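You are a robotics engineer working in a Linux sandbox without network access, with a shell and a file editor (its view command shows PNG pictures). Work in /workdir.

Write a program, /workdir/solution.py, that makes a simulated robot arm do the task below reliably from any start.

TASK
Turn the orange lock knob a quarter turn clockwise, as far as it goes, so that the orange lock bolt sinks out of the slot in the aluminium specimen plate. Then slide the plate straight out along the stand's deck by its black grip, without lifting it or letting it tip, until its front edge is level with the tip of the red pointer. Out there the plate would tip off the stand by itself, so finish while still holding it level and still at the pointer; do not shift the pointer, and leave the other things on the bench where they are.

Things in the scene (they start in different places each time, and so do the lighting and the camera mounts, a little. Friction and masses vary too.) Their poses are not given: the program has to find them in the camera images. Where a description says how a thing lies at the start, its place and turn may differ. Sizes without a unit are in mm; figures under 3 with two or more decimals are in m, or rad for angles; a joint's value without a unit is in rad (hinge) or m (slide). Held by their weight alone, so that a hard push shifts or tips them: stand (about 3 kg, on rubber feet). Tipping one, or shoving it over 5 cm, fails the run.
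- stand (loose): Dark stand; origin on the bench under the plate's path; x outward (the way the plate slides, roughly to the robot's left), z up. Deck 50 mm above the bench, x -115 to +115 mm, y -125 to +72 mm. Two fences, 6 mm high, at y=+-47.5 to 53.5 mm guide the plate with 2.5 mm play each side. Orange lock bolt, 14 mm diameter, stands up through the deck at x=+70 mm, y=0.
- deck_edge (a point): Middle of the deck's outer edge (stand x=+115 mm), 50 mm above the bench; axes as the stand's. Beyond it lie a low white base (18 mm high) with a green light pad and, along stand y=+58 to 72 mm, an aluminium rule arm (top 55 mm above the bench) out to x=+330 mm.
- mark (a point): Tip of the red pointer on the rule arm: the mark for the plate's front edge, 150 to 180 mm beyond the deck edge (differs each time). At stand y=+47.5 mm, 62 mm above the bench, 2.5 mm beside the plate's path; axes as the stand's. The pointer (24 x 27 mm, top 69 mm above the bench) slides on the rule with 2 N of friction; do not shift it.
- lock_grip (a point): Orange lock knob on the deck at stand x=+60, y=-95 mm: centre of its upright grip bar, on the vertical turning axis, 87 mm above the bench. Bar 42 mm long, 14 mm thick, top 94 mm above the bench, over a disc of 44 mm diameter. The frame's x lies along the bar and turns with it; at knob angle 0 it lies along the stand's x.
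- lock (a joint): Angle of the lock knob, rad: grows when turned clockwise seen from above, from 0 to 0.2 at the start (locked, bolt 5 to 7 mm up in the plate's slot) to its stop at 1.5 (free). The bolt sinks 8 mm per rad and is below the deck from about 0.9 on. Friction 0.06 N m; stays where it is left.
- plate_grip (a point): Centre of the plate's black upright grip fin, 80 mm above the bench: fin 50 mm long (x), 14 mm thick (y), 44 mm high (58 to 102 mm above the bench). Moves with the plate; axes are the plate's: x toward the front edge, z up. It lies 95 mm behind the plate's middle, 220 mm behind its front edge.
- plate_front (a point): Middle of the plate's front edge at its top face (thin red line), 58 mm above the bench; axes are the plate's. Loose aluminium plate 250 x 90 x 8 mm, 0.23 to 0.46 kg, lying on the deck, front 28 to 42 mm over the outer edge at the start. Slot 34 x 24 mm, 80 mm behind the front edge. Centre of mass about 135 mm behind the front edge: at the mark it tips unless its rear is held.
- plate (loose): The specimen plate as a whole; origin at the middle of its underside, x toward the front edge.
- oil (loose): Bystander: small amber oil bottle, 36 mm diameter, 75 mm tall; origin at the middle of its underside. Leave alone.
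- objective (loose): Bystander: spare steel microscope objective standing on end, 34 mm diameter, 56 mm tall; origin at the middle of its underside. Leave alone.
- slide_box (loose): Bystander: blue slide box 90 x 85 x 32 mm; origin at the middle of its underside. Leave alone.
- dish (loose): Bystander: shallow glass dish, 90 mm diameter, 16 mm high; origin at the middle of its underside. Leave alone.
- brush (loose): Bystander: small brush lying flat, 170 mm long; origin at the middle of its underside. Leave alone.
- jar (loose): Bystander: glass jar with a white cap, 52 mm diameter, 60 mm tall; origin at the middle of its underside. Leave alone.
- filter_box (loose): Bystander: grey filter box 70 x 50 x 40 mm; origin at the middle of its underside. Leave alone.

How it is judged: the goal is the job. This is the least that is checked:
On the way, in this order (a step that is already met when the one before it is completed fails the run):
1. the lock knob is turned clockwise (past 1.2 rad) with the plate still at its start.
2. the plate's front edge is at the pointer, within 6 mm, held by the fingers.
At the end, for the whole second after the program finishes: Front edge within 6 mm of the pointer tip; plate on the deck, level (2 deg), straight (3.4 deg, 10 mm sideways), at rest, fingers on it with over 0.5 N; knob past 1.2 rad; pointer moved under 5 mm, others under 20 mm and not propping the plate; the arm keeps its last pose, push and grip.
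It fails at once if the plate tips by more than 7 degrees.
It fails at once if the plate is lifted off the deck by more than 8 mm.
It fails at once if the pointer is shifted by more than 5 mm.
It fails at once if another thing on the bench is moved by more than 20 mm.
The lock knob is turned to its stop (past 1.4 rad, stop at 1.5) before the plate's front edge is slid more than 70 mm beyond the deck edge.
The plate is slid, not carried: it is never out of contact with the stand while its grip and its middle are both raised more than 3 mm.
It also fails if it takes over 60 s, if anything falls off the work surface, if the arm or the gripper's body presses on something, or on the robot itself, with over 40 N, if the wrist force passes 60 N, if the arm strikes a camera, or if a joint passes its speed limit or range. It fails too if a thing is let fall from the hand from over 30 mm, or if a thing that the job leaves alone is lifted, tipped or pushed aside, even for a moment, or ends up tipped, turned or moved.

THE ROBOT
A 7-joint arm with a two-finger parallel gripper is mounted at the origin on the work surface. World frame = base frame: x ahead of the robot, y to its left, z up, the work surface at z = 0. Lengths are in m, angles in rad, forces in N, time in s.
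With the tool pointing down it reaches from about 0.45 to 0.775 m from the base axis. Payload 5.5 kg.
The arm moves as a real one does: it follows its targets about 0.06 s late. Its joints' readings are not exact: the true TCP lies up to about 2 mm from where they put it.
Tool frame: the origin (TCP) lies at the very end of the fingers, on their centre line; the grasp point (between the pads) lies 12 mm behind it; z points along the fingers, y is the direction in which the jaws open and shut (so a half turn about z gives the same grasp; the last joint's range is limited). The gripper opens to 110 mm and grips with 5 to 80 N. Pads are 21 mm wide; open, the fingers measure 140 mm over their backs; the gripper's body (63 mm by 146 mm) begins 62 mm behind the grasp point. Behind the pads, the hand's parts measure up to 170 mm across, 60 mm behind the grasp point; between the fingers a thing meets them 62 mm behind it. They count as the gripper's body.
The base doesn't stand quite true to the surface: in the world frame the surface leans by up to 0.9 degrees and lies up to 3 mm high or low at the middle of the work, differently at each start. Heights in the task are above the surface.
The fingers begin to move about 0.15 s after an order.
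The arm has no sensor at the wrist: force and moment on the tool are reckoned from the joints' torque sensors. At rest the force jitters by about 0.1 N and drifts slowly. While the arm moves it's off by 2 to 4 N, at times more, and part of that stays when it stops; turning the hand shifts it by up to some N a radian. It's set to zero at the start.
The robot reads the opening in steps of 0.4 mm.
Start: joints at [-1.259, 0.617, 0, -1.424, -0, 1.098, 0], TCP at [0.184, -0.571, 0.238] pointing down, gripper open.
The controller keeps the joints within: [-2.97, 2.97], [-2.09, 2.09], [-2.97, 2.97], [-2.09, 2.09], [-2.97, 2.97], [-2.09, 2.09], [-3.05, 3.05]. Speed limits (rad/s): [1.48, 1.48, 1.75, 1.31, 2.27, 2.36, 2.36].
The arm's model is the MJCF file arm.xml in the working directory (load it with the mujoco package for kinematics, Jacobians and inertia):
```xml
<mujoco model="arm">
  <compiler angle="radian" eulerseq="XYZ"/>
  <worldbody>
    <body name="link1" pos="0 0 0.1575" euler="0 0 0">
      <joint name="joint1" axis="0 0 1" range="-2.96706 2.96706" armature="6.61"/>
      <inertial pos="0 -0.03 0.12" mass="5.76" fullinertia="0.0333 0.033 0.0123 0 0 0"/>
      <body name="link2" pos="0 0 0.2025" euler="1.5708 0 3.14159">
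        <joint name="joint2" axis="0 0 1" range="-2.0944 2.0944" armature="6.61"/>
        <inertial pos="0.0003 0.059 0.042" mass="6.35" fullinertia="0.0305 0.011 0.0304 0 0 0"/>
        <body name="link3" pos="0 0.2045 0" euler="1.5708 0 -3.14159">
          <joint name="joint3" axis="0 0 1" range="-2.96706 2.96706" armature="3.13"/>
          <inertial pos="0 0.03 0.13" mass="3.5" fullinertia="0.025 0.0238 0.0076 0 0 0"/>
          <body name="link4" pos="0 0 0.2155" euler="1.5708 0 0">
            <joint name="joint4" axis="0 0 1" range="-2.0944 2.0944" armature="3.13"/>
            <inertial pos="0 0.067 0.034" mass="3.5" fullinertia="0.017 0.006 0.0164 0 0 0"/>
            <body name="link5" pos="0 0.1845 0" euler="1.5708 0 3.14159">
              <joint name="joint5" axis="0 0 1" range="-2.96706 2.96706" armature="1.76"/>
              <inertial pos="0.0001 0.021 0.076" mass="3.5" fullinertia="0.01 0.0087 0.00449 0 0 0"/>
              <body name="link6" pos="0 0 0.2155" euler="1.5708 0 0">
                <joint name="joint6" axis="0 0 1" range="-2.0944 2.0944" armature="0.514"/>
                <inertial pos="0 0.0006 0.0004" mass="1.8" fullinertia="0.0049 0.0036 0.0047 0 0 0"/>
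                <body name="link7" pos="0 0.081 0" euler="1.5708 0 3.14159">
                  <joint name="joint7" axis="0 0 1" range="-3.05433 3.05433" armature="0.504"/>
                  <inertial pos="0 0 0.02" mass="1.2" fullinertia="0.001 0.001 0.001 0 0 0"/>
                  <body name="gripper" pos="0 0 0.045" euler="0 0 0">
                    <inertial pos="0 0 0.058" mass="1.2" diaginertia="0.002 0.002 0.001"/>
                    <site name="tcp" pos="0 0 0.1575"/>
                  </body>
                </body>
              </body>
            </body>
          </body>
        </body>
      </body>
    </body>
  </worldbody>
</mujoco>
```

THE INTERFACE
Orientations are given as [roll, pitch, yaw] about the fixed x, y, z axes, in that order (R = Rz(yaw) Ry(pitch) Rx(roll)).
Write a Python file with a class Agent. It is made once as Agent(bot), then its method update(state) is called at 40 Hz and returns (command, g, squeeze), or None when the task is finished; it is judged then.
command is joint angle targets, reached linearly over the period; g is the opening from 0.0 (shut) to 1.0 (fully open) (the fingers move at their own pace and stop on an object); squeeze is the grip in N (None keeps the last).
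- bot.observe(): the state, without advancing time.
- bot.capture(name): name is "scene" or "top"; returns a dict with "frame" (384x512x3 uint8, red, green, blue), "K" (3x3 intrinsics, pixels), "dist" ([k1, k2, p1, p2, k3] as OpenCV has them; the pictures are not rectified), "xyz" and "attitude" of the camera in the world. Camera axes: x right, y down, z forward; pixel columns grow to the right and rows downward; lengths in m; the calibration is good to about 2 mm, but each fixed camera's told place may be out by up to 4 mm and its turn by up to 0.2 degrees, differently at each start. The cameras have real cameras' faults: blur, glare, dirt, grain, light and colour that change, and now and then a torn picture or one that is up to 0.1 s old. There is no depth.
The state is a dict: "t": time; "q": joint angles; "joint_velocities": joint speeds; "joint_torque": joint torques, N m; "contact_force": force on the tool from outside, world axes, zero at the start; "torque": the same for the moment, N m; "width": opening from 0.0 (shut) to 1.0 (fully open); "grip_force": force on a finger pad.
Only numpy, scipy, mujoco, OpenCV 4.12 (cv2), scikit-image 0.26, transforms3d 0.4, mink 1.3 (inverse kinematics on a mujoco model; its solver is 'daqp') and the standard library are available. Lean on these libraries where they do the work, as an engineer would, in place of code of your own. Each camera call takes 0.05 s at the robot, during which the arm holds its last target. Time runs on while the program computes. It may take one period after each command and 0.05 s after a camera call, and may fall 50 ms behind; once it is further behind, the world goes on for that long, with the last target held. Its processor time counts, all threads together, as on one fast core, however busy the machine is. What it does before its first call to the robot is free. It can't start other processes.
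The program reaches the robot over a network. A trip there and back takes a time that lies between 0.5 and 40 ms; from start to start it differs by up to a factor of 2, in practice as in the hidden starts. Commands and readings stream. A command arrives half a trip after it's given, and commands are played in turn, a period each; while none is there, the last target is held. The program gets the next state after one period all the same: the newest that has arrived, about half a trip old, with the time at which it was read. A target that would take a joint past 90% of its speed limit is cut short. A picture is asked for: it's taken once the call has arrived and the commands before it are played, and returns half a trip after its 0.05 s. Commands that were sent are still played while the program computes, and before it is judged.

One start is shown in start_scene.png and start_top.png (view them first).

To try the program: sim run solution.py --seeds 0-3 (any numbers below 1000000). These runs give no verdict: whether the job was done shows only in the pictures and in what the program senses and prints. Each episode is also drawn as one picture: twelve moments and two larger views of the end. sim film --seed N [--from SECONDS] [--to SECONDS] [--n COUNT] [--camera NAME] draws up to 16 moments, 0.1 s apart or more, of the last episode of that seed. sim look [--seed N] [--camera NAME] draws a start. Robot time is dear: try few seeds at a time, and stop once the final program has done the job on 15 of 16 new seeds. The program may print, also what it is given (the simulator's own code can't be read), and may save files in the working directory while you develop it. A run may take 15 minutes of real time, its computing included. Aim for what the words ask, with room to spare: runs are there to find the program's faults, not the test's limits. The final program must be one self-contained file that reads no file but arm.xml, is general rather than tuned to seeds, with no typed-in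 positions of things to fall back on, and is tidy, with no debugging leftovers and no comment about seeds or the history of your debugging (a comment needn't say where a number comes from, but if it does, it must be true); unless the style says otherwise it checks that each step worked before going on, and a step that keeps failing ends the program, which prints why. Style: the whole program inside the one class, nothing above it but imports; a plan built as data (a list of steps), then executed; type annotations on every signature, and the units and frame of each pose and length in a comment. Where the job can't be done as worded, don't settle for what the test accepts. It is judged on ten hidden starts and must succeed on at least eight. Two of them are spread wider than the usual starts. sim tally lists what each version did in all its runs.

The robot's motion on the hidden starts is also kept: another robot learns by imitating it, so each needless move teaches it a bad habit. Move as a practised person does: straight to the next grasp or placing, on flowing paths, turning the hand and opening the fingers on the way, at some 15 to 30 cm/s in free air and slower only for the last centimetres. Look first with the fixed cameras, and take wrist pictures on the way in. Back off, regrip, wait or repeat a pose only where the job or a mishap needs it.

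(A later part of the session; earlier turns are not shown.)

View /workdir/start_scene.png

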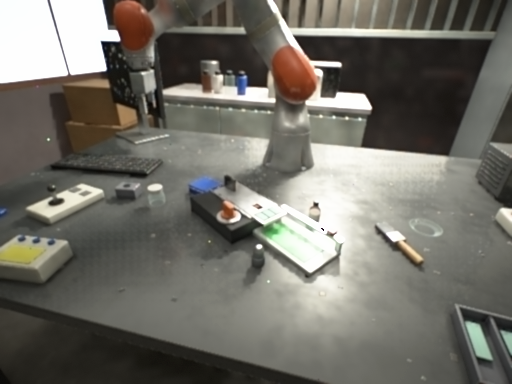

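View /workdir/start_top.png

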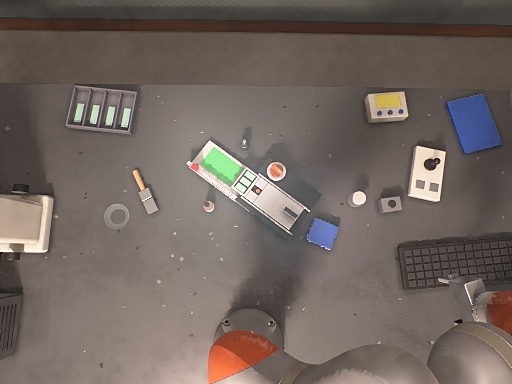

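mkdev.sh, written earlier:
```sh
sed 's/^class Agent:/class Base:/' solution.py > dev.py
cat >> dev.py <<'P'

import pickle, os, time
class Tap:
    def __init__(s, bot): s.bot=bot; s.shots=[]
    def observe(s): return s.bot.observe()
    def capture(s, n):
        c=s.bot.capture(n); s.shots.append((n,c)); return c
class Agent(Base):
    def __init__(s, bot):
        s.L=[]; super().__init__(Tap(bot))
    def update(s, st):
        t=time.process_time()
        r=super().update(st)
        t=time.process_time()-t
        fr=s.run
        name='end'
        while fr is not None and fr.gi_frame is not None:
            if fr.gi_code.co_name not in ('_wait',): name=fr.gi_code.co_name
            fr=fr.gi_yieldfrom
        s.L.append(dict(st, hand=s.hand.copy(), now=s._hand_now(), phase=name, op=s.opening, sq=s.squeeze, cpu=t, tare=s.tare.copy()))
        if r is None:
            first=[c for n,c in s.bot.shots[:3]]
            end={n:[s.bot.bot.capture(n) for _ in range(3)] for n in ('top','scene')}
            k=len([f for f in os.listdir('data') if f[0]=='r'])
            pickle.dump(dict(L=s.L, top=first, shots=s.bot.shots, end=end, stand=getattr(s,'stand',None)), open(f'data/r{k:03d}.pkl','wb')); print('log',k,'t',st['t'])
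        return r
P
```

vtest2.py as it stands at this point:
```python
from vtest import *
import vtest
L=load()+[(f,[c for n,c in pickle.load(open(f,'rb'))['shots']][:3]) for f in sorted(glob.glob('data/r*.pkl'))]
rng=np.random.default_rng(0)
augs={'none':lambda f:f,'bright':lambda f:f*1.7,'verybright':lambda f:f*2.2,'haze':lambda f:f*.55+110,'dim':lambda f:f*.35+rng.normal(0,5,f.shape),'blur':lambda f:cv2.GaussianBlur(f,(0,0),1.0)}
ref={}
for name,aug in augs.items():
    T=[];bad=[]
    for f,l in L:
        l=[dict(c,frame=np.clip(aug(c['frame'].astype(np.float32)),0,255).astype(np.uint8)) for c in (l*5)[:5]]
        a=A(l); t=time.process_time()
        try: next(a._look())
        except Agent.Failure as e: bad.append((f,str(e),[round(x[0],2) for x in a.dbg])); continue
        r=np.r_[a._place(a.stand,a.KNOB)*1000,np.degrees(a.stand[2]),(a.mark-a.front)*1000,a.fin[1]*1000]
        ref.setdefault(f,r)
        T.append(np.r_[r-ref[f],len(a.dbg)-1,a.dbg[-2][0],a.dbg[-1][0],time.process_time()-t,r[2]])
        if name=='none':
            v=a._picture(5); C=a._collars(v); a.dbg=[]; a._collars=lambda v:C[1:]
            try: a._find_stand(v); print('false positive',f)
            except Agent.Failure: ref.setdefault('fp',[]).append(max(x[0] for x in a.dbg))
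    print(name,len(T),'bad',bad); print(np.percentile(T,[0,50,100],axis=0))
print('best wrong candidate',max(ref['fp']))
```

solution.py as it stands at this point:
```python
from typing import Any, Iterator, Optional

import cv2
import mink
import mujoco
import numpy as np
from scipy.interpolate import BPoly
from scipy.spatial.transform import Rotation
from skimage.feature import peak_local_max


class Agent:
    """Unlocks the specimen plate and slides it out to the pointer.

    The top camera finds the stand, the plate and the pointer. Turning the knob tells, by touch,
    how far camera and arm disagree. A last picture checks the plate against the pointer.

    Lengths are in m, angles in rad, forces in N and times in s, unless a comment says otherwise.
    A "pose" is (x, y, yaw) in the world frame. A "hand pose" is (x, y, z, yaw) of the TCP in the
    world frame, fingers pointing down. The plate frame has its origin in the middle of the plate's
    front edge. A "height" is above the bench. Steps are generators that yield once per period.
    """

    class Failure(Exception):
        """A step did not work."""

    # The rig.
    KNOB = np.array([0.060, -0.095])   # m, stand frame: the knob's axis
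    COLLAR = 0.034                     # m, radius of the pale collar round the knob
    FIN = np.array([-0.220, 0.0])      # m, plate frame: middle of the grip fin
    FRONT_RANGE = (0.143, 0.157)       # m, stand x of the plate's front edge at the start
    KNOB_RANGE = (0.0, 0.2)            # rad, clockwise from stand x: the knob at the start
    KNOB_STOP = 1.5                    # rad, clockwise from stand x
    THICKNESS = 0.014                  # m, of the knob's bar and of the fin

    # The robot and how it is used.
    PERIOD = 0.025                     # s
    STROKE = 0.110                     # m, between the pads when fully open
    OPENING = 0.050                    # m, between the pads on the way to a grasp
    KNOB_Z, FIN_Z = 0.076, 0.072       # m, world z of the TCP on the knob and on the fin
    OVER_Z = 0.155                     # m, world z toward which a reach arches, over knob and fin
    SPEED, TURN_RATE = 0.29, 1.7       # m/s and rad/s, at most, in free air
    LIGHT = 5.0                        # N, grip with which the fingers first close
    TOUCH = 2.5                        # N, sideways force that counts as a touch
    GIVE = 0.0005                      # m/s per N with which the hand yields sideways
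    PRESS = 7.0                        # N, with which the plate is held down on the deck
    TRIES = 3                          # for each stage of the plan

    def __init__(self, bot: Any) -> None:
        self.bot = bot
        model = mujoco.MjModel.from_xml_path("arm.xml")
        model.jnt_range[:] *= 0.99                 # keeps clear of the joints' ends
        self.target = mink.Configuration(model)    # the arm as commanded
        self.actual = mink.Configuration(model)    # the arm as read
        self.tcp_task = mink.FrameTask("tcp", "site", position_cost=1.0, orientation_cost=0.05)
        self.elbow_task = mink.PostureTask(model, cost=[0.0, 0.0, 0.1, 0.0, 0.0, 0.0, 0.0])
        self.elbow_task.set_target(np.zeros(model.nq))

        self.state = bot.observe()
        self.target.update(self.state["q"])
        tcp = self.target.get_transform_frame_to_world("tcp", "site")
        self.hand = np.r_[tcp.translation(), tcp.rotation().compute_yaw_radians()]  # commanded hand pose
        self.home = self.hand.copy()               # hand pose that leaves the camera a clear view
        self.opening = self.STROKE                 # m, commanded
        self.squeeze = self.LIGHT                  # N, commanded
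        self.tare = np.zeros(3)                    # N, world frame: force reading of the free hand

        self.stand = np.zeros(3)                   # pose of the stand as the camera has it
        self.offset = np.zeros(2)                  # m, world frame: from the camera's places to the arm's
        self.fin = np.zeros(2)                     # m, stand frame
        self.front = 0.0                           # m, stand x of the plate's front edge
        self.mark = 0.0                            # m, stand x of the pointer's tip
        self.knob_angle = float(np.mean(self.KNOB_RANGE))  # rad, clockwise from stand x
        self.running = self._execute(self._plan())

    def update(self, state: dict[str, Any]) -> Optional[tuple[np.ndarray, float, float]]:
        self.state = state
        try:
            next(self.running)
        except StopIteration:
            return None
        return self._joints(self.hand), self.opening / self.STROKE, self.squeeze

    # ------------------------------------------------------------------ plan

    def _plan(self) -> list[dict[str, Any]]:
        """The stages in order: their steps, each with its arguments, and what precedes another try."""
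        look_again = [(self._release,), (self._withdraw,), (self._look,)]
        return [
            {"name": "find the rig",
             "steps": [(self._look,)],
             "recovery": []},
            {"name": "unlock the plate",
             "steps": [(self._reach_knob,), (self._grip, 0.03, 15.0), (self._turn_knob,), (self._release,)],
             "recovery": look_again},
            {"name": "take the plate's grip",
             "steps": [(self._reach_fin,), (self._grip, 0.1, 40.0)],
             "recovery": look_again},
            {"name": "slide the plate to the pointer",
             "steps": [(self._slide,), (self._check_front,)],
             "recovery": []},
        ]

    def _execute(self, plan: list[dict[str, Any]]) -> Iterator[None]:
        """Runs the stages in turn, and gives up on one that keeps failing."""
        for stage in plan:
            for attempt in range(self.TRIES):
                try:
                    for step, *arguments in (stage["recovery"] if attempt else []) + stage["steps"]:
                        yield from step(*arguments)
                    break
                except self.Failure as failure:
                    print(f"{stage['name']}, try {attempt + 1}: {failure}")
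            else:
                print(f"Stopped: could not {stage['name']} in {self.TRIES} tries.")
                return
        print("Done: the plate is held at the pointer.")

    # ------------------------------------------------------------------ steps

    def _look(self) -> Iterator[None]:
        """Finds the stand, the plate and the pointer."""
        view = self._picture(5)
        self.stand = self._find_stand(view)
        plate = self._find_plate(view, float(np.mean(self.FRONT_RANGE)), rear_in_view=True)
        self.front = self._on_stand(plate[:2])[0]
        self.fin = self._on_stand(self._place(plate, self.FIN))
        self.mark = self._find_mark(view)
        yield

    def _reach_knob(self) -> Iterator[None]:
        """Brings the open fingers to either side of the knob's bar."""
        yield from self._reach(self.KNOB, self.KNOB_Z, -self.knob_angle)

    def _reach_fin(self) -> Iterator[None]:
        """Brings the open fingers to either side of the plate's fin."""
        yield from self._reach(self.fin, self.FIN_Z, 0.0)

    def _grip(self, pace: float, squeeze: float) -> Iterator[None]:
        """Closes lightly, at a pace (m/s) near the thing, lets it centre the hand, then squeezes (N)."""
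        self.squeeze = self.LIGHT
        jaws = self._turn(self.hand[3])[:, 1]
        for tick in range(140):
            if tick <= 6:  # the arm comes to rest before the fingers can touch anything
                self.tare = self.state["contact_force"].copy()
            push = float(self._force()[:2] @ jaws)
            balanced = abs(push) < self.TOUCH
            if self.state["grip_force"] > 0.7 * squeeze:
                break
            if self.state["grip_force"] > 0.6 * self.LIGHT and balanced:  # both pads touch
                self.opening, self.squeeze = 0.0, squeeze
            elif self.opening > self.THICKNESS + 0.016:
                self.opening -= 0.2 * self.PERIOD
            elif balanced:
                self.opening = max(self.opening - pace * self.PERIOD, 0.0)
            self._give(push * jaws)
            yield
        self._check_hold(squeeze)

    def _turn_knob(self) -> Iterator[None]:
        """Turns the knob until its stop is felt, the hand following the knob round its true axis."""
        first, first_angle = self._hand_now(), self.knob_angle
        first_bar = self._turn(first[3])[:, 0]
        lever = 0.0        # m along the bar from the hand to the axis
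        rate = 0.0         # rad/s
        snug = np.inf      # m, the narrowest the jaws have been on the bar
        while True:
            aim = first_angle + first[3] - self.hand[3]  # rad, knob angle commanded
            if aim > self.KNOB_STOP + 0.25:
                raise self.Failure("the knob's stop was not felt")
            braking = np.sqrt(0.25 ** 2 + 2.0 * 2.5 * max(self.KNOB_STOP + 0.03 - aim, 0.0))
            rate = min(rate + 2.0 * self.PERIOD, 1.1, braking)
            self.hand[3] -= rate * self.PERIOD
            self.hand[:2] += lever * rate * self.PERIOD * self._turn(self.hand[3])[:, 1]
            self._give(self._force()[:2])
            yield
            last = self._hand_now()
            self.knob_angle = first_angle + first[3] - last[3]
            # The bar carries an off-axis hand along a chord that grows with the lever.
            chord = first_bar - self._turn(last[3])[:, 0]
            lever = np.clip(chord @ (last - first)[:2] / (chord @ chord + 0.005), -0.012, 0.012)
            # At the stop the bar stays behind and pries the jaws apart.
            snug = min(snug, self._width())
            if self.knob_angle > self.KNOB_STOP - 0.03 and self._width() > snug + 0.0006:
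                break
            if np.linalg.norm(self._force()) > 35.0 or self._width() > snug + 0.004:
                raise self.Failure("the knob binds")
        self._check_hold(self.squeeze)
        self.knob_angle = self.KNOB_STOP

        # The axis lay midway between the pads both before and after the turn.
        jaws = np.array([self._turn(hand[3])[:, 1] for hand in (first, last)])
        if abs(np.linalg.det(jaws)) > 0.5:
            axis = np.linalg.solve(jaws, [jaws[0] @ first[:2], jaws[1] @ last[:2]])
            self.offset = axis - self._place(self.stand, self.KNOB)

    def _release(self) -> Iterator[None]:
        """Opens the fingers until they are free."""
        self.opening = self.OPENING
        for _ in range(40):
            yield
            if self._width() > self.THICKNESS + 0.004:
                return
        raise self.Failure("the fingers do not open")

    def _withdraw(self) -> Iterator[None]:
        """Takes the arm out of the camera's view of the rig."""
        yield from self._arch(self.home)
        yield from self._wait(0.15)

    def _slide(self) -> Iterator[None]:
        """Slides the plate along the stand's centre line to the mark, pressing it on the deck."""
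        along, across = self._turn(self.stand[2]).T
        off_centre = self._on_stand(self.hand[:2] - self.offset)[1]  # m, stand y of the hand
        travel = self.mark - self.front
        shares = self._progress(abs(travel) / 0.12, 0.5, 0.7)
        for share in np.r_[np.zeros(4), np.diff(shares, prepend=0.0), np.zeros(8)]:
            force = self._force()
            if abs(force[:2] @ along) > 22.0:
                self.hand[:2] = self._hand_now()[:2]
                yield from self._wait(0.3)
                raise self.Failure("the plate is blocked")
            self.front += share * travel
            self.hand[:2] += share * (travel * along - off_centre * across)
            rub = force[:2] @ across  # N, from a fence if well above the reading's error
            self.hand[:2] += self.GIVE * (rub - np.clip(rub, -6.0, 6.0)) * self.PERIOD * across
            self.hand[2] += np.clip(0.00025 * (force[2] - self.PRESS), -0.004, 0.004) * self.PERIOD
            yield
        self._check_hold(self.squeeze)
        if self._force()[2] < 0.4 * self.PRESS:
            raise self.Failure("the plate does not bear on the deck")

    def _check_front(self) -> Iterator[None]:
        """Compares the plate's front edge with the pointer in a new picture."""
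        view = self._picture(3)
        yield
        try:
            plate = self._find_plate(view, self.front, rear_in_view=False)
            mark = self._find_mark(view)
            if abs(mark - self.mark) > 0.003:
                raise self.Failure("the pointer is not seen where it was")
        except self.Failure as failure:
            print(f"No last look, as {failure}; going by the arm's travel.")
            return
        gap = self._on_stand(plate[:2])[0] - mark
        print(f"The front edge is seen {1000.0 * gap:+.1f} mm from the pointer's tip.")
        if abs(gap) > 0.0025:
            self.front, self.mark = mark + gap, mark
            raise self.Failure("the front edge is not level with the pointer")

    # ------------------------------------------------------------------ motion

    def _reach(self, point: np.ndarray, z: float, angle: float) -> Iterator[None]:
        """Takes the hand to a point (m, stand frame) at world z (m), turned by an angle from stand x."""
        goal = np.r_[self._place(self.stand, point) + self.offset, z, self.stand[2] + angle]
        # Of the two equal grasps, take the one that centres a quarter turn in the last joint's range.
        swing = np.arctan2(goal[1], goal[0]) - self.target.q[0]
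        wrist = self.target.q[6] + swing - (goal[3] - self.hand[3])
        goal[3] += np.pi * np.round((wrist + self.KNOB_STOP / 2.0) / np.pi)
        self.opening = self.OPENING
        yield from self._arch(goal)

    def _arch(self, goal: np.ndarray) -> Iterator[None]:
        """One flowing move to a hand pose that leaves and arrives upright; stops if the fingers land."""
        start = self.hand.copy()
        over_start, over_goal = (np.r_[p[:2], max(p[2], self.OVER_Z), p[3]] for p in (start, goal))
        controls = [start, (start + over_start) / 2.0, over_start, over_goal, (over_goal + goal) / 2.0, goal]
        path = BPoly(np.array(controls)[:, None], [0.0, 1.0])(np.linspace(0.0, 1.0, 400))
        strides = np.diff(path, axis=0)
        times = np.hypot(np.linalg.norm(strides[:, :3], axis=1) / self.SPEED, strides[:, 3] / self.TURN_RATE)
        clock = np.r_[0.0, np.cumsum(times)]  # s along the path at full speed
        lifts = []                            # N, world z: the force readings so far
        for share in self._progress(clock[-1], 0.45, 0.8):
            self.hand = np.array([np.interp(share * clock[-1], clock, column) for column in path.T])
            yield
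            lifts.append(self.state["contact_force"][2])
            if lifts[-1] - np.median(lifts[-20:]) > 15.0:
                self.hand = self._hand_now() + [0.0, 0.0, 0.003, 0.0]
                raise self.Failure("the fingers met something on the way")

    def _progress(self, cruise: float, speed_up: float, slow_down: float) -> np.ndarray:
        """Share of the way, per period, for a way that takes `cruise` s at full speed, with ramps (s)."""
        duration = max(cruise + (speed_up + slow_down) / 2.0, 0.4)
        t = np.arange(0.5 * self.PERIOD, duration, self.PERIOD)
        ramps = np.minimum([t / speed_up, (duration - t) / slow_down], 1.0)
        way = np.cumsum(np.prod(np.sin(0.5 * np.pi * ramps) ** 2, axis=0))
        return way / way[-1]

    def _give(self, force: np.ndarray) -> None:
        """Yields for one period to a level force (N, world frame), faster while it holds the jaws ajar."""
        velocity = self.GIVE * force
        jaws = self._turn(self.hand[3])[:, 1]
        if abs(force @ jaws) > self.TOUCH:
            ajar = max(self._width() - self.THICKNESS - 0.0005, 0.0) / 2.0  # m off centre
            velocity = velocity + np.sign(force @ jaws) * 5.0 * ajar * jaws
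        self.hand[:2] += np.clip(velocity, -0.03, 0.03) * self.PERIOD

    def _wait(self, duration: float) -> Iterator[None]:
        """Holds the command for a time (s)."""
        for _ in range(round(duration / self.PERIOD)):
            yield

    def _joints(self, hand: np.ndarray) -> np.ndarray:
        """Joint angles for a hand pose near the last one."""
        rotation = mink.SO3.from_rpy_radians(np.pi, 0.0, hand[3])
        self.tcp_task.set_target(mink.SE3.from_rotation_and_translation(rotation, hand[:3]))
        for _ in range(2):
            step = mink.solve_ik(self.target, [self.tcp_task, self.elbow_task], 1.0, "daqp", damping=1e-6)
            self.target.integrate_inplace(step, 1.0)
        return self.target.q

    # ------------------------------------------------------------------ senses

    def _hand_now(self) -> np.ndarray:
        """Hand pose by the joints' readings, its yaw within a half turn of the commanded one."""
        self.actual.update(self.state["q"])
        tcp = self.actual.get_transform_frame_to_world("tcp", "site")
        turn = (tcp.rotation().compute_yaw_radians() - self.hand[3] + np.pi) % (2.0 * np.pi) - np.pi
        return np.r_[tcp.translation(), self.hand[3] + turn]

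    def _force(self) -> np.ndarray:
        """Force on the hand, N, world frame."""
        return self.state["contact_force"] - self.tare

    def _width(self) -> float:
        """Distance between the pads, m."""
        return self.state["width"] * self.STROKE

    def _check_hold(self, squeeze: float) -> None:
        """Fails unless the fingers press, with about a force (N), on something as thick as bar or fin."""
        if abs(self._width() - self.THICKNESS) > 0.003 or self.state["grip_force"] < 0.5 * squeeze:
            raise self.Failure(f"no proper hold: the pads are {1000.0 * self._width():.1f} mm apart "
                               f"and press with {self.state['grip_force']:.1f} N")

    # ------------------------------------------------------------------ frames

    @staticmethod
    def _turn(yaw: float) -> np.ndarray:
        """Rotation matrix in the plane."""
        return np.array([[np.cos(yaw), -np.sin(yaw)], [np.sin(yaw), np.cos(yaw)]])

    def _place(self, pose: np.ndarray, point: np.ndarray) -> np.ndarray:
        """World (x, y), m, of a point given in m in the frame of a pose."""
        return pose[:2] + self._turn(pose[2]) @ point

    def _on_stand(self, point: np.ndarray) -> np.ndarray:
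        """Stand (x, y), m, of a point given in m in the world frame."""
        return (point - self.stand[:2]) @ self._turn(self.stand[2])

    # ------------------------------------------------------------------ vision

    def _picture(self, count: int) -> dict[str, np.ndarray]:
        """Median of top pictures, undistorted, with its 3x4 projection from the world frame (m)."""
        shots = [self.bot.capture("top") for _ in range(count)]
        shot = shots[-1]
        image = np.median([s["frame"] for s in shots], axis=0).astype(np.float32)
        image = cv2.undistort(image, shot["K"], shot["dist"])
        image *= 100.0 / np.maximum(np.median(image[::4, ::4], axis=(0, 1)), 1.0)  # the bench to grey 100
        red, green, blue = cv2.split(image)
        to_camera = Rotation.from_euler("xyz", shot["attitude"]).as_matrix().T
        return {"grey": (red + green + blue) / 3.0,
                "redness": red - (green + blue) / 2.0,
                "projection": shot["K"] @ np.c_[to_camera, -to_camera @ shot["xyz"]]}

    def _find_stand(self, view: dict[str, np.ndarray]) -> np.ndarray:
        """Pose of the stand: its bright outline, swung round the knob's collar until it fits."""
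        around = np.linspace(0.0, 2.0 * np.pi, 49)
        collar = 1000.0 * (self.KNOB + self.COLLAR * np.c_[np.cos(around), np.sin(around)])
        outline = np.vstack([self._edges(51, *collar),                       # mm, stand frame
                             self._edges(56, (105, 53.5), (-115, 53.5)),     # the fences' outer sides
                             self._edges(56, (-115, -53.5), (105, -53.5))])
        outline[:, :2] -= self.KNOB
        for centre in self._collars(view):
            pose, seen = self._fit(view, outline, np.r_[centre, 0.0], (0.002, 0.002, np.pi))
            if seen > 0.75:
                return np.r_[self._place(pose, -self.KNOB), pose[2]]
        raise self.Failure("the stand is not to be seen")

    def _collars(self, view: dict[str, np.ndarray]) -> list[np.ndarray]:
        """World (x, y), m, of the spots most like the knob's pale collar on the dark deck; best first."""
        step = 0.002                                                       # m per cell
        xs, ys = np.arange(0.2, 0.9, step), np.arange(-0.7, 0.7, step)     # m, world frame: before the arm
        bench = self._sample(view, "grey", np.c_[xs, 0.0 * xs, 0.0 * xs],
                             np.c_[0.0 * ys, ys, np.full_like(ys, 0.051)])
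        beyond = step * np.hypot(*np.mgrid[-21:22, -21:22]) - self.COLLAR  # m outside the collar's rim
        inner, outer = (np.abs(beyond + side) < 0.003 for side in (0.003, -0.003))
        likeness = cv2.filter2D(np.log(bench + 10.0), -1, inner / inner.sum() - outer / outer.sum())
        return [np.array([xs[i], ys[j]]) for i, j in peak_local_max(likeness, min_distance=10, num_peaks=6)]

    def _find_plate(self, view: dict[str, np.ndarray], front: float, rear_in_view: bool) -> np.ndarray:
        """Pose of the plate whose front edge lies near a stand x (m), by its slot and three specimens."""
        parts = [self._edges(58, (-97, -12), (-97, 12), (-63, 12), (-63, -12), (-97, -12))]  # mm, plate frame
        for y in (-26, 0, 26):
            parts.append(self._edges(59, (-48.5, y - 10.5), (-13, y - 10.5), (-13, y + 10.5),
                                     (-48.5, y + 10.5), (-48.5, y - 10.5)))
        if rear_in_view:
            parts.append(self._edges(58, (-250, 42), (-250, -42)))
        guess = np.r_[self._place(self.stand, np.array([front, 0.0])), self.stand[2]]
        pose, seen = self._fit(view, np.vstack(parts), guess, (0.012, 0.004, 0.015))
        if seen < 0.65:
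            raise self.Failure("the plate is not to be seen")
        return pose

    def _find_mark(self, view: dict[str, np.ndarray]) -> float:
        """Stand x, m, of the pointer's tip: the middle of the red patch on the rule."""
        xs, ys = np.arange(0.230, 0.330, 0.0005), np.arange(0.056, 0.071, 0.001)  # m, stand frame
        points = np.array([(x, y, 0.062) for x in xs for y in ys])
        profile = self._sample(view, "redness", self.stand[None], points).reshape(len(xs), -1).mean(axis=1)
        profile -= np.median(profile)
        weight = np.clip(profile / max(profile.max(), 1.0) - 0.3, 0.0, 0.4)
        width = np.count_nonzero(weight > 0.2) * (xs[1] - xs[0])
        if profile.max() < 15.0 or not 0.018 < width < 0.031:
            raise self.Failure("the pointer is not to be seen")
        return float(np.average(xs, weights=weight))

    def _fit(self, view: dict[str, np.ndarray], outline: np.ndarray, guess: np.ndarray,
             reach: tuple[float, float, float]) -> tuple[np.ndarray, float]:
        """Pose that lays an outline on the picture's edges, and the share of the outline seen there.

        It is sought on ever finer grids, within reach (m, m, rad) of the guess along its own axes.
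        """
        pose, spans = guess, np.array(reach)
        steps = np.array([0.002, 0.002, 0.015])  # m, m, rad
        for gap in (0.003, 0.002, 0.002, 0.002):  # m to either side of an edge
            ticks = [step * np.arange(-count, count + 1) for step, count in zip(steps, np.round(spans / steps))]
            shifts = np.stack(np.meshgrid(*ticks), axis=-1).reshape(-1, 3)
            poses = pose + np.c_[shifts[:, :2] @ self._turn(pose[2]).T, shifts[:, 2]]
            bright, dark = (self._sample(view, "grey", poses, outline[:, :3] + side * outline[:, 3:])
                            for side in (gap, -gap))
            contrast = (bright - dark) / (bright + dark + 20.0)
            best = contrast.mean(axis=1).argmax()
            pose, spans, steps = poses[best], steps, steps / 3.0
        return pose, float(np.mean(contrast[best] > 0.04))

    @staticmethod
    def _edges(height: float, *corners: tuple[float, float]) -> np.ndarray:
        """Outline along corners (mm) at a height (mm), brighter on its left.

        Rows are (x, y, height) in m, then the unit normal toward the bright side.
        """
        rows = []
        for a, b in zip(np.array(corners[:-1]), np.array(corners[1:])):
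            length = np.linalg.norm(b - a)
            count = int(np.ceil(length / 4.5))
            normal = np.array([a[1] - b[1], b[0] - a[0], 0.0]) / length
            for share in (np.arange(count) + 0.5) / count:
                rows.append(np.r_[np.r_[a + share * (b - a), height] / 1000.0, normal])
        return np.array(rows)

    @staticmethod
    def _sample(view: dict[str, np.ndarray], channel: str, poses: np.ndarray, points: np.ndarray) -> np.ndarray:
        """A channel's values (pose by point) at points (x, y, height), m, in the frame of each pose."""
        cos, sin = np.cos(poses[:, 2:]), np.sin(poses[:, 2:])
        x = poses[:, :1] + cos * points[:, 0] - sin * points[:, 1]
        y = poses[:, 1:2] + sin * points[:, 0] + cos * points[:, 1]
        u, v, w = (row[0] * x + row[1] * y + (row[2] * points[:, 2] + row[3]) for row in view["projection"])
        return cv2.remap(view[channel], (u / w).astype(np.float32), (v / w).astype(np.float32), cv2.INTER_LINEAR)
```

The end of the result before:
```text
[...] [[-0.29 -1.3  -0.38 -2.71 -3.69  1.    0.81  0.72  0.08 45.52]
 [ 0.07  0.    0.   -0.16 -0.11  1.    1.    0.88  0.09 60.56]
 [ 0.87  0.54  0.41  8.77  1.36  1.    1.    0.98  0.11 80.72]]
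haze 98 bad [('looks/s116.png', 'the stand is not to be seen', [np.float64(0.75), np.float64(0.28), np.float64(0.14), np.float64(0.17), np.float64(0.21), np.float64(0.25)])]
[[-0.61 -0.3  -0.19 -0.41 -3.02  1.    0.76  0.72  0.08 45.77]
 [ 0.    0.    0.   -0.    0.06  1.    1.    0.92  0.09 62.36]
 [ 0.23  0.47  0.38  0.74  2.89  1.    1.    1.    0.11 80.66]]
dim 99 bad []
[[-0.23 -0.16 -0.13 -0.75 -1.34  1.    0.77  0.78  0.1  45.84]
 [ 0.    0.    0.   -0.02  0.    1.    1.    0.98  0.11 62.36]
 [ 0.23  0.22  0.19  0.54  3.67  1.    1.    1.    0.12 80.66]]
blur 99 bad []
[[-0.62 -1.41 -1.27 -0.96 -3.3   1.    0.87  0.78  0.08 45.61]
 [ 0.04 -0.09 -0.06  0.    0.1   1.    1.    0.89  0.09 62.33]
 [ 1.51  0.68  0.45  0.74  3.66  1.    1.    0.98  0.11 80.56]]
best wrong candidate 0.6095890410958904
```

```bash
cd /workdir; python - <<'E'
s=open('solution.py').read()
s=s.replace("for gap in (0.003, 0.002, 0.002, 0.002):  #","for gap in (0.003, 0.002, 0.002, 0.002, 0.002):  #").replace("poses[best], steps, steps / 3.0","poses[best], 1.5 * steps, steps / 2.0")
a=s.index("        for centre in self._collars(view):"); b=s.index("    def _collars")
s=s[:a]+'''        fits = []
        for centre in self._collars(view):
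            fits.append(self._fit(view, outline, np.r_[centre, 0.0], (0.002, 0.002, np.pi)))
            if fits[-1][1] > 0.85:
                break
        pose, seen = max(fits, key=lambda fit: fit[1], default=(None, 0.0))
        if seen < 0.55:
            raise self.Failure("the stand is not to be seen")
        return np.r_[self._place(pose, -self.KNOB), pose[2]]

'''+s[b:]
s=s.replace("    FIN = np.array([-0.220, 0.0])      # m, plate frame: middle of the grip fin","    FIN = -0.220                       # m, plate x of the middle of the grip fin")
s=s.replace("        self.fin = np.zeros(2)                     # m, stand frame\n","")
s=s.replace('''        plate = self._find_plate(view, float(np.mean(self.FRONT_RANGE)), rear_in_view=True)
        self.front = self._on_stand(plate[:2])[0]
        self.fin = self._on_stand(self._place(plate, self.FIN))
''','''        self.front = self._find_front(view, float(np.mean(self.FRONT_RANGE)), rear_in_view=True)
''')
s=s.replace('''of the plate's fin."""
        yield from self._reach(self.fin,''','''of the fin, midway between the fences."""
        yield from self._reach(np.array([self.front + self.FIN, 0.0]),''')
s=s.replace("        off_centre = self._on_stand(self.hand[:2] - self.offset)[1]  # m, stand y of the hand\n","").replace("share * (travel * along - off_centre * across)","share * travel * along")
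s=s.replace("plate = self._find_plate(view, self.front, rear_in_view=False)","front = self._find_front(view, self.front, rear_in_view=False)")
s=s.replace("gap = self._on_stand(plate[:2])[0] - mark","gap = front - mark").replace("self.front, self.mark = mark + gap, mark","self.front, self.mark = front, mark")
s=s.replace('''    def _find_plate(self, view: dict[str, np.ndarray], front: float, rear_in_view: bool) -> np.ndarray:
        """Pose of the plate whose front edge lies near a stand x (m), by its slot and three specimens."""''','''    def _find_front(self, view: dict[str, np.ndarray], near: float, rear_in_view: bool) -> float:
        """Stand x, m, of the plate's front edge near a stand x (m), by the plate's slot and three specimens."""''')
s=s.replace("np.array([front, 0.0])), self.stand[2]]","np.array([near, 0.0])), self.stand[2]]")
s=s.replace('''        if seen < 0.65:
            raise self.Failure("the plate is not to be seen")
        return pose
''','''        if seen < 0.6:
            raise self.Failure("the plate is not to be seen")
        return float((pose - self.stand)[:2] @ self._turn(self.stand[2])[:, 0])
''')
a=s.index("    def _on_stand"); b=s.index("    # ------------------------------------------------------------------ vision")
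s=s[:a]+s[b:]
s=s.replace("profile.max() < 15.0 or not 0.018 < width < 0.031","profile.max() < 10.0 or not 0.014 < width < 0.034")
open('solution.py','w').write(s)
s=open('vtest2.py').read()
s=s.replace(",a.fin[1]*1000]",",a.mark*1000]").replace("a.dbg[-2][0]","max(x[0] for x in a.dbg[:-1])").replace("[round(x[0],2) for x in a.dbg]","").replace("        if name=='none':","        if abs(T[-1][3])>2: print(f,T[-1][:5])\n        if 0:").replace("print('best wrong","#")
open('vtest2.py','w').write(s)
E
sed -i 's/, fin=s.fin//' mkdev.sh; python vtest2.py
```

```text
none 99 bad []
[[ 0.    0.    0.    0.    0.    1.    0.77  0.79  0.08 45.77]
 [ 0.    0.    0.    0.    0.    1.    1.    0.97  0.08 62.42]
 [ 0.    0.    0.    0.    0.    6.    1.    1.    0.24 80.73]]
data/g03.pkl [ 0.12 -0.03 -0.11 -2.79 -3.17]
looks/s119.png [ 0.86  0.44 -1.18 -2.18 -5.07]
looks/s168.png [ 0.   -0.    0.    3.07  3.32]
data/r661.pkl [ 0.12 -0.03 -0.11 -2.79 -3.17]
data/r900.pkl [ 0.12 -0.03 -0.11 -2.79 -3.17]
bright 98 bad [('looks/s142.png', 'the pointer is not to be seen')]
[[-0.24 -1.28 -1.18 -2.79 -5.07  1.    0.64  0.73  0.08 45.77]
 [ 0.05 -0.    0.   -0.23 -0.25  1.    1.    0.9   0.09 62.28]
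 [ 1.06  0.44  0.32  3.07  3.32  6.    1.    1.    0.25 80.73]]
looks/s106.png [ 0.17  0.06  0.16 -2.06 -1.8 ]
looks/s107.png [-0.11  0.02  0.11  7.92  8.55]
looks/s119.png [-0.45 -1.73  0.48 -2.2   0.31]
looks/s127.png [-0.    0.21  0.   -2.45 -2.45]
looks/s137.png [ 0.27 -0.01 -0.05 -2.74 -2.87]
looks/s152.png [0.12 0.13 0.32 2.26 2.63]
looks/s153.png [ 0.24 -0.07 -0.05 -2.18 -2.06]
looks/s159.png [0.07 0.1  0.05 5.47 5.47]
looks/s160.png [ 0.15  0.34 -0.11  4.49  4.11]
looks/s162.png [ 0.16 -0.32 -0.16 -2.61 -2.98]
looks/s175.png [-0.03 -0.32  0.05  6.27  6.27]
verybright 86 bad [('data/g03.pkl', 'the pointer is not to be seen'), ('looks/s105.png', 'the pointer is not to be seen'), ('looks/s108.png', 'the plate is not to be seen'), ('looks/s109.png', 'the pointer is not to be seen'), ('looks/s116.png', 'the stand is not to be seen'), ('looks/s118.png', 'the pointer is not to be seen'), ('looks/s142.png', 'the pointer is not to be seen'), ('looks/s168.png', 'the pointer is not to be seen'), ('looks/s170.png', 'the pointer is not to be seen'), ('data/r345.pkl', 'the pointer is not to be seen'), ('data/r417.pkl', 'the pointer is not to be seen'), ('data/r661.pkl', 'the pointer is not to be seen'), ('data/r900.pkl', 'the pointer is not to be seen')]
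[[-0.45 -1.73 -0.43 -2.74 -2.98  1.    0.57  0.72  0.08 45.6 ]
 [ 0.08  0.    0.   -0.18 -0.21  1.    1.    0.88  0.09 60.72]
 [ 1.06  0.38  0.48  7.92  8.55  6.    1.    0.98  0.26 80.79]]
haze 99 bad []
[[-0.49 -0.39 -0.16 -0.33 -0.63  1.    0.74  0.72  0.08 45.71]
 [ 0.    0.    0.   -0.02  0.05  1.    1.    0.93  0.09 62.42]
 [ 0.41  0.56  0.38  0.64  1.01  6.    1.    1.    0.26 80.68]]
dim 99 bad []
[[-0.27 -0.28 -0.11 -0.75 -0.76  1.    0.75  0.81  0.1  45.77]
 [ 0.    0.    0.   -0.06 -0.02  1.    1.    0.98  0.1  62.42]
 [ 0.26  0.34  0.16  0.54  0.58  6.    1.    1.    0.27 80.73]]
blur 99 bad []
[[-0.71 -1.36 -1.29 -0.98 -3.4   1.    0.88  0.78  0.08 45.6 ]
 [ 0.08 -0.16 -0.05 -0.   -0.12  1.    1.    0.9   0.09 62.2 ]
 [ 1.56  0.54  0.27  0.94  1.38  1.    1.    0.98  0.11 80.57]]
```

```bash
cd /workdir; sh mkdev.sh; (sim run dev.py --seeds 5-5; sim run dev.py --seeds 9-11) | tee out.txt | grep -v drawn;  python summ.py $(awk '$1=="log"{print $2}' out.txt); python - <<'E'
import pickle,numpy as np
for k in [int(l.split()[1]) for l in open('out.txt') if l.split()[0]=='log']:
    d=pickle.load(open(f'data/r{k:03d}.pkl','rb')); L=[l for l in d['L'] if l['phase']=='_slide'][6:]
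    P=np.array([l['now'][:3] for l in L])*1000; x=np.linalg.norm(P[:,:2]-P[0,:2],axis=1); c=np.polyfit(x,P[:,2],1)
    R=[l for l in d['L'] if l['phase']=='_release']
    print(k,'slope deg',np.degrees(c[0]).round(2),'z resid mm',np.abs(P[:,2]-np.polyval(c,x)).max().round(2),'moment at stop',(R[4]['torque'][2]-R[-1]['torque'][2]).round(2))
E
sed -n 1,290p solution.py
```

View /workdir/pics/end.png

```text
seed 5: ran (12.89 s)
  peaks (forces smoothed over 0.04 s; joint_speed as a share of its limit): {'wrist_N': 13.67, 'joint_speed': 0.69}
  printed:
    The front edge is seen -0.7 mm from the pointer's tip.
    Done: the plate is held at the pointer.
    log 345 t 11.1917 stand [ 0.46  -0.074  0.964] offset [ 1.5 -2. ]
1 run
seed 9: ran (13.18 s)
  peaks (forces smoothed over 0.04 s; joint_speed as a share of its limit): {'wrist_N': 7.97, 'joint_speed': 0.7}
  printed:
    The front edge is seen -1.8 mm from the pointer's tip.
    Done: the plate is held at the pointer.
    log 417 t 11.5 stand [ 0.468 -0.048  1.263] offset [-1.7  3.3]
seed 10: ran (12.78 s, 0.07 s of it while the program computed)
  peaks (forces smoothed over 0.04 s; joint_speed as a share of its limit): {'wrist_N': 10.13, 'joint_speed': 0.69}
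  printed:
    The front edge is seen -0.6 mm from the pointer's tip.
    Done: the plate is held at the pointer.
    log 132 t 11.0917 stand [ 0.453 -0.138  0.884] offset [ 1.4 -0.2]
seed 11: ran (12.61 s, 0.05 s of it while the program computed)
  peaks (forces smoothed over 0.04 s; joint_speed as a share of its limit): {'wrist_N': 9.31, 'joint_speed': 0.69}
  printed:
    The front edge is seen -1.5 mm from the pointer's tip.
    Done: the plate is held at the pointer.
    log 874 t 10.9417 stand [ 0.422 -0.138  0.816] offset [ 3.6 -3.1]
3 run
345 _look:0.03s _arch:3.23s _grip:1.07s F10 _turn_knob:1.83s F3 stop1.55 w14.3 _release:0.20s _arch:1.90s _grip:0.50s F1 _slide:1.90s Fx-6 Fy-1/3 Fz7/13/7 dz1.2 _check_front:0.03s end:0.03s q4 -2.01
     stand far end moved (mm) [-0.1  0.1]
417 _look:0.03s _arch:3.48s _grip:1.05s F9 _turn_knob:1.83s F4 stop1.55 w14.7 _release:0.20s _arch:1.90s _grip:0.50s F0 _slide:2.00s Fx-5 Fy-1/3 Fz1/7/7 dz-1.1 _check_front:0.03s end:0.03s q4 -1.96
     stand far end moved (mm) [-0.1  0.1]
132 _look:0.03s _arch:3.05s _grip:0.83s F0 _turn_knob:2.00s F3 stop1.59 w15.1 _release:0.20s _arch:1.93s _grip:0.50s F2 _slide:1.98s Fx-5 Fy-1/3 Fz3/8/7 dz-0.3 _check_front:0.03s end:0.03s q4 -1.97
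     stand far end moved (mm) [-0.1  0. ]
874 _look:0.03s _arch:2.95s _grip:0.98s F9 _turn_knob:1.85s F6 stop1.55 w14.7 _release:0.20s _arch:1.93s _grip:0.50s F2 _slide:1.95s Fx-4 Fy-0/5 Fz5/10/7 dz-0.0 _check_front:0.03s end:0.03s q4 -2.07
     stand far end moved (mm) [-0.3  0.2]
345 slope deg 0.58 z resid mm 0.07 moment at stop 0.46
417 slope deg -0.47 z resid mm 0.06 moment at stop 0.53
132 slope deg -0.14 z resid mm 0.04 moment at stop 0.51
874 slope deg 0.01 z resid mm 0.04 moment at stop 0.48
from typing import Any, Iterator, Optional

import cv2
import mink
import mujoco
import numpy as np
from scipy.interpolate import BPoly
from scipy.spatial.transform import Rotation
from skimage.feature import peak_local_max


class Agent:
    """Unlocks the specimen plate and slides it out to the pointer.

    The top camera finds the stand, the plate and the pointer. Turning the knob tells, by touch,
    how far camera and arm disagree. A last picture checks the plate against the pointer.

    Lengths are in m, angles in rad, forces in N and times in s, unless a comment says otherwise.
    A "pose" is (x, y, yaw) in the world frame. A "hand pose" is (x, y, z, yaw) of the TCP in the
    world frame, fingers pointing down. The plate frame has its origin in the middle of the plate's
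    front edge. A "height" is above the bench. Steps are generators that yield once per period.
    """

    class Failure(Exception):
        """A step did not work."""

    # The rig.
    KNOB = np.array([0.060, -0.095])   # m, stand frame: the knob's axis
    COLLAR = 0.034                     # m, radius of the pale collar round the knob
    FIN = -0.220                       # m, plate x of the middle of the grip fin
    FRONT_RANGE = (0.143, 0.157)       # m, stand x of the plate's front edge at the start
    KNOB_RANGE = (0.0, 0.2)            # rad, clockwise from stand x: the knob at the start
    KNOB_STOP = 1.5                    # rad, clockwise from stand x
    THICKNESS = 0.014                  # m, of the knob's bar and of the fin

    # The robot and how it is used.
    PERIOD = 0.025                     # s
    STROKE = 0.110                     # m, between the pads when fully open
    OPENING = 0.050                    # m, between the pads on the way to a grasp
    KNOB_Z, FIN_Z = 0.076, 0.072       # m, world z of the TCP on the knob and on the fin
    OVER_Z = 0.155                     # m, world z toward which a reach arches, over knob and fin
    SPEED, TURN_RATE = 0.29, 1.7       # m/s and rad/s, at most, in free air
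    LIGHT = 5.0                        # N, grip with which the fingers first close
    TOUCH = 2.5                        # N, sideways force that counts as a touch
    GIVE = 0.0005                      # m/s per N with which the hand yields sideways
    PRESS = 7.0                        # N, with which the plate is held down on the deck
    TRIES = 3                          # for each stage of the plan

    def __init__(self, bot: Any) -> None:
        self.bot = bot
        model = mujoco.MjModel.from_xml_path("arm.xml")
        model.jnt_range[:] *= 0.99                 # keeps clear of the joints' ends
        self.target = mink.Configuration(model)    # the arm as commanded
        self.actual = mink.Configuration(model)    # the arm as read
        self.tcp_task = mink.FrameTask("tcp", "site", position_cost=1.0, orientation_cost=0.05)
        self.elbow_task = mink.PostureTask(model, cost=[0.0, 0.0, 0.1, 0.0, 0.0, 0.0, 0.0])
        self.elbow_task.set_target(np.zeros(model.nq))

        self.state = bot.observe()
        self.target.update(self.state["q"])
        tcp = self.target.get_transform_frame_to_world("tcp", "site")
        self.hand = np.r_[tcp.translation(), tcp.rotation().compute_yaw_radians()]  # commanded hand pose
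        self.home = self.hand.copy()               # hand pose that leaves the camera a clear view
        self.opening = self.STROKE                 # m, commanded
        self.squeeze = self.LIGHT                  # N, commanded
        self.tare = np.zeros(3)                    # N, world frame: force reading of the free hand

        self.stand = np.zeros(3)                   # pose of the stand as the camera has it
        self.offset = np.zeros(2)                  # m, world frame: from the camera's places to the arm's
        self.front = 0.0                           # m, stand x of the plate's front edge
        self.mark = 0.0                            # m, stand x of the pointer's tip
        self.knob_angle = float(np.mean(self.KNOB_RANGE))  # rad, clockwise from stand x
        self.running = self._execute(self._plan())

    def update(self, state: dict[str, Any]) -> Optional[tuple[np.ndarray, float, float]]:
        self.state = state
        try:
            next(self.running)
        except StopIteration:
            return None
        return self._joints(self.hand), self.opening / self.STROKE, self.squeeze

    # ------------------------------------------------------------------ plan

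    def _plan(self) -> list[dict[str, Any]]:
        """The stages in order: their steps, each with its arguments, and what precedes another try."""
        look_again = [(self._release,), (self._withdraw,), (self._look,)]
        return [
            {"name": "find the rig",
             "steps": [(self._look,)],
             "recovery": []},
            {"name": "unlock the plate",
             "steps": [(self._reach_knob,), (self._grip, 0.03, 15.0), (self._turn_knob,), (self._release,)],
             "recovery": look_again},
            {"name": "take the plate's grip",
             "steps": [(self._reach_fin,), (self._grip, 0.1, 40.0)],
             "recovery": look_again},
            {"name": "slide the plate to the pointer",
             "steps": [(self._slide,), (self._check_front,)],
             "recovery": []},
        ]

    def _execute(self, plan: list[dict[str, Any]]) -> Iterator[None]:
        """Runs the stages in turn, and gives up on one that keeps failing."""
        for stage in plan:
            for attempt in range(self.TRIES):
                try:
                    for step, *arguments in (stage["recovery"] if attempt else []) + stage["steps"]:
                        yield from step(*arguments)
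                    break
                except self.Failure as failure:
                    print(f"{stage['name']}, try {attempt + 1}: {failure}")
            else:
                print(f"Stopped: could not {stage['name']} in {self.TRIES} tries.")
                return
        print("Done: the plate is held at the pointer.")

    # ------------------------------------------------------------------ steps

    def _look(self) -> Iterator[None]:
        """Finds the stand, the plate and the pointer."""
        view = self._picture(5)
        self.stand = self._find_stand(view)
        self.front = self._find_front(view, float(np.mean(self.FRONT_RANGE)), rear_in_view=True)
        self.mark = self._find_mark(view)
        yield

    def _reach_knob(self) -> Iterator[None]:
        """Brings the open fingers to either side of the knob's bar."""
        yield from self._reach(self.KNOB, self.KNOB_Z, -self.knob_angle)

    def _reach_fin(self) -> Iterator[None]:
        """Brings the open fingers to either side of the fin, midway between the fences."""
        yield from self._reach(np.array([self.front + self.FIN, 0.0]), self.FIN_Z, 0.0)

    def _grip(self, pace: float, squeeze: float) -> Iterator[None]:
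        """Closes lightly, at a pace (m/s) near the thing, lets it centre the hand, then squeezes (N)."""
        self.squeeze = self.LIGHT
        jaws = self._turn(self.hand[3])[:, 1]
        for tick in range(140):
            if tick <= 6:  # the arm comes to rest before the fingers can touch anything
                self.tare = self.state["contact_force"].copy()
            push = float(self._force()[:2] @ jaws)
            balanced = abs(push) < self.TOUCH
            if self.state["grip_force"] > 0.7 * squeeze:
                break
            if self.state["grip_force"] > 0.6 * self.LIGHT and balanced:  # both pads touch
                self.opening, self.squeeze = 0.0, squeeze
            elif self.opening > self.THICKNESS + 0.016:
                self.opening -= 0.2 * self.PERIOD
            elif balanced:
                self.opening = max(self.opening - pace * self.PERIOD, 0.0)
            self._give(push * jaws)
            yield
        self._check_hold(squeeze)

    def _turn_knob(self) -> Iterator[None]:
        """Turns the knob until its stop is felt, the hand following the knob round its true axis."""
        first, first_angle = self._hand_now(), self.knob_angle
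        first_bar = self._turn(first[3])[:, 0]
        lever = 0.0        # m along the bar from the hand to the axis
        rate = 0.0         # rad/s
        snug = np.inf      # m, the narrowest the jaws have been on the bar
        while True:
            aim = first_angle + first[3] - self.hand[3]  # rad, knob angle commanded
            if aim > self.KNOB_STOP + 0.25:
                raise self.Failure("the knob's stop was not felt")
            braking = np.sqrt(0.25 ** 2 + 2.0 * 2.5 * max(self.KNOB_STOP + 0.03 - aim, 0.0))
            rate = min(rate + 2.0 * self.PERIOD, 1.1, braking)
            self.hand[3] -= rate * self.PERIOD
            self.hand[:2] += lever * rate * self.PERIOD * self._turn(self.hand[3])[:, 1]
            self._give(self._force()[:2])
            yield
            last = self._hand_now()
            self.knob_angle = first_angle + first[3] - last[3]
            # The bar carries an off-axis hand along a chord that grows with the lever.
            chord = first_bar - self._turn(last[3])[:, 0]
            lever = np.clip(chord @ (last - first)[:2] / (chord @ chord + 0.005), -0.012, 0.012)
            # At the stop the bar stays behind and pries the jaws apart.
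            snug = min(snug, self._width())
            if self.knob_angle > self.KNOB_STOP - 0.03 and self._width() > snug + 0.0006:
                break
            if np.linalg.norm(self._force()) > 35.0 or self._width() > snug + 0.004:
                raise self.Failure("the knob binds")
        self._check_hold(self.squeeze)
        self.knob_angle = self.KNOB_STOP

        # The axis lay midway between the pads both before and after the turn.
        jaws = np.array([self._turn(hand[3])[:, 1] for hand in (first, last)])
        if abs(np.linalg.det(jaws)) > 0.5:
            axis = np.linalg.solve(jaws, [jaws[0] @ first[:2], jaws[1] @ last[:2]])
            self.offset = axis - self._place(self.stand, self.KNOB)

    def _release(self) -> Iterator[None]:
        """Opens the fingers until they are free."""
        self.opening = self.OPENING
        for _ in range(40):
            yield
            if self._width() > self.THICKNESS + 0.004:
                return
        raise self.Failure("the fingers do not open")

    def _withdraw(self) -> Iterator[None]:
        """Takes the arm out of the camera's view of the rig."""
        yield from self._arch(self.home)
        yield from self._wait(0.15)

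    def _slide(self) -> Iterator[None]:
        """Slides the plate along the stand's centre line to the mark, pressing it on the deck."""
        along, across = self._turn(self.stand[2]).T
        travel = self.mark - self.front
        shares = self._progress(abs(travel) / 0.12, 0.5, 0.7)
        for share in np.r_[np.zeros(4), np.diff(shares, prepend=0.0), np.zeros(8)]:
            force = self._force()
            if abs(force[:2] @ along) > 22.0:
                self.hand[:2] = self._hand_now()[:2]
                yield from self._wait(0.3)
                raise self.Failure("the plate is blocked")
            self.front += share * travel
            self.hand[:2] += share * travel * along
            rub = force[:2] @ across  # N, from a fence if well above the reading's error
            self.hand[:2] += self.GIVE * (rub - np.clip(rub, -6.0, 6.0)) * self.PERIOD * across
            self.hand[2] += np.clip(0.00025 * (force[2] - self.PRESS), -0.004, 0.004) * self.PERIOD
            yield
        self._check_hold(self.squeeze)
        if self._force()[2] < 0.4 * self.PRESS:
            raise self.Failure("the plate does not bear on the deck")

    def _check_front(self) -> Iterator[None]:
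        """Compares the plate's front edge with the pointer in a new picture."""
        view = self._picture(3)
        yield
        try:
            front = self._find_front(view, self.front, rear_in_view=False)
            mark = self._find_mark(view)
            if abs(mark - self.mark) > 0.003:
                raise self.Failure("the pointer is not seen where it was")
        except self.Failure as failure:
            print(f"No last look, as {failure}; going by the arm's travel.")
            return
        gap = front - mark
        print(f"The front edge is seen {1000.0 * gap:+.1f} mm from the pointer's tip.")
        if abs(gap) > 0.0025:
            self.front, self.mark = front, mark
            raise self.Failure("the front edge is not level with the pointer")

    # ------------------------------------------------------------------ motion

    def _reach(self, point: np.ndarray, z: float, angle: float) -> Iterator[None]:
        """Takes the hand to a point (m, stand frame) at world z (m), turned by an angle from stand x."""
        goal = np.r_[self._place(self.stand, point) + self.offset, z, self.stand[2] + angle]
        # Of the two equal grasps, take the one that centres a quarter turn in the last joint's range.
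        swing = np.arctan2(goal[1], goal[0]) - self.target.q[0]
        wrist = self.target.q[6] + swing - (goal[3] - self.hand[3])
        goal[3] += np.pi * np.round((wrist + self.KNOB_STOP / 2.0) / np.pi)
        self.opening = self.OPENING
        yield from self._arch(goal)

    def _arch(self, goal: np.ndarray) -> Iterator[None]:
        """One flowing move to a hand pose that leaves and arrives upright; stops if the fingers land."""
        start = self.hand.copy()
        over_start, over_goal = (np.r_[p[:2], max(p[2], self.OVER_Z), p[3]] for p in (start, goal))
        controls = [start, (start + over_start) / 2.0, over_start, over_goal, (over_goal + goal) / 2.0, goal]
        path = BPoly(np.array(controls)[:, None], [0.0, 1.0])(np.linspace(0.0, 1.0, 400))
        strides = np.diff(path, axis=0)
        times = np.hypot(np.linalg.norm(strides[:, :3], axis=1) / self.SPEED, strides[:, 3] / self.TURN_RATE)
        clock = np.r_[0.0, np.cumsum(times)]  # s along the path at full speed
        lifts = []                            # N, world z: the force readings so far
        for share in self._progress(clock[-1], 0.45, 0.8):
            self.hand = np.array([np.interp(share * clock[-1], clock, column) for column in path.T])
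            yield
            lifts.append(self.state["contact_force"][2])
            if lifts[-1] - np.median(lifts[-20:]) > 15.0:
                self.hand = self._hand_now() + [0.0, 0.0, 0.003, 0.0]
                raise self.Failure("the fingers met something on the way")

    def _progress(self, cruise: float, speed_up: float, slow_down: float) -> np.ndarray:
        """Share of the way, per period, for a way that takes `cruise` s at full speed, with ramps (s)."""
        duration = max(cruise + (speed_up + slow_down) / 2.0, 0.4)
        t = np.arange(0.5 * self.PERIOD, duration, self.PERIOD)
        ramps = np.minimum([t / speed_up, (duration - t) / slow_down], 1.0)
        way = np.cumsum(np.prod(np.sin(0.5 * np.pi * ramps) ** 2, axis=0))
        return way / way[-1]

    def _give(self, force: np.ndarray) -> None:
        """Yields for one period to a level force (N, world frame), faster while it holds the jaws ajar."""
        velocity = self.GIVE * force
        jaws = self._turn(self.hand[3])[:, 1]
        if abs(force @ jaws) > self.TOUCH:
            ajar = max(self._width() - self.THICKNESS - 0.0005, 0.0) / 2.0  # m off centre
```

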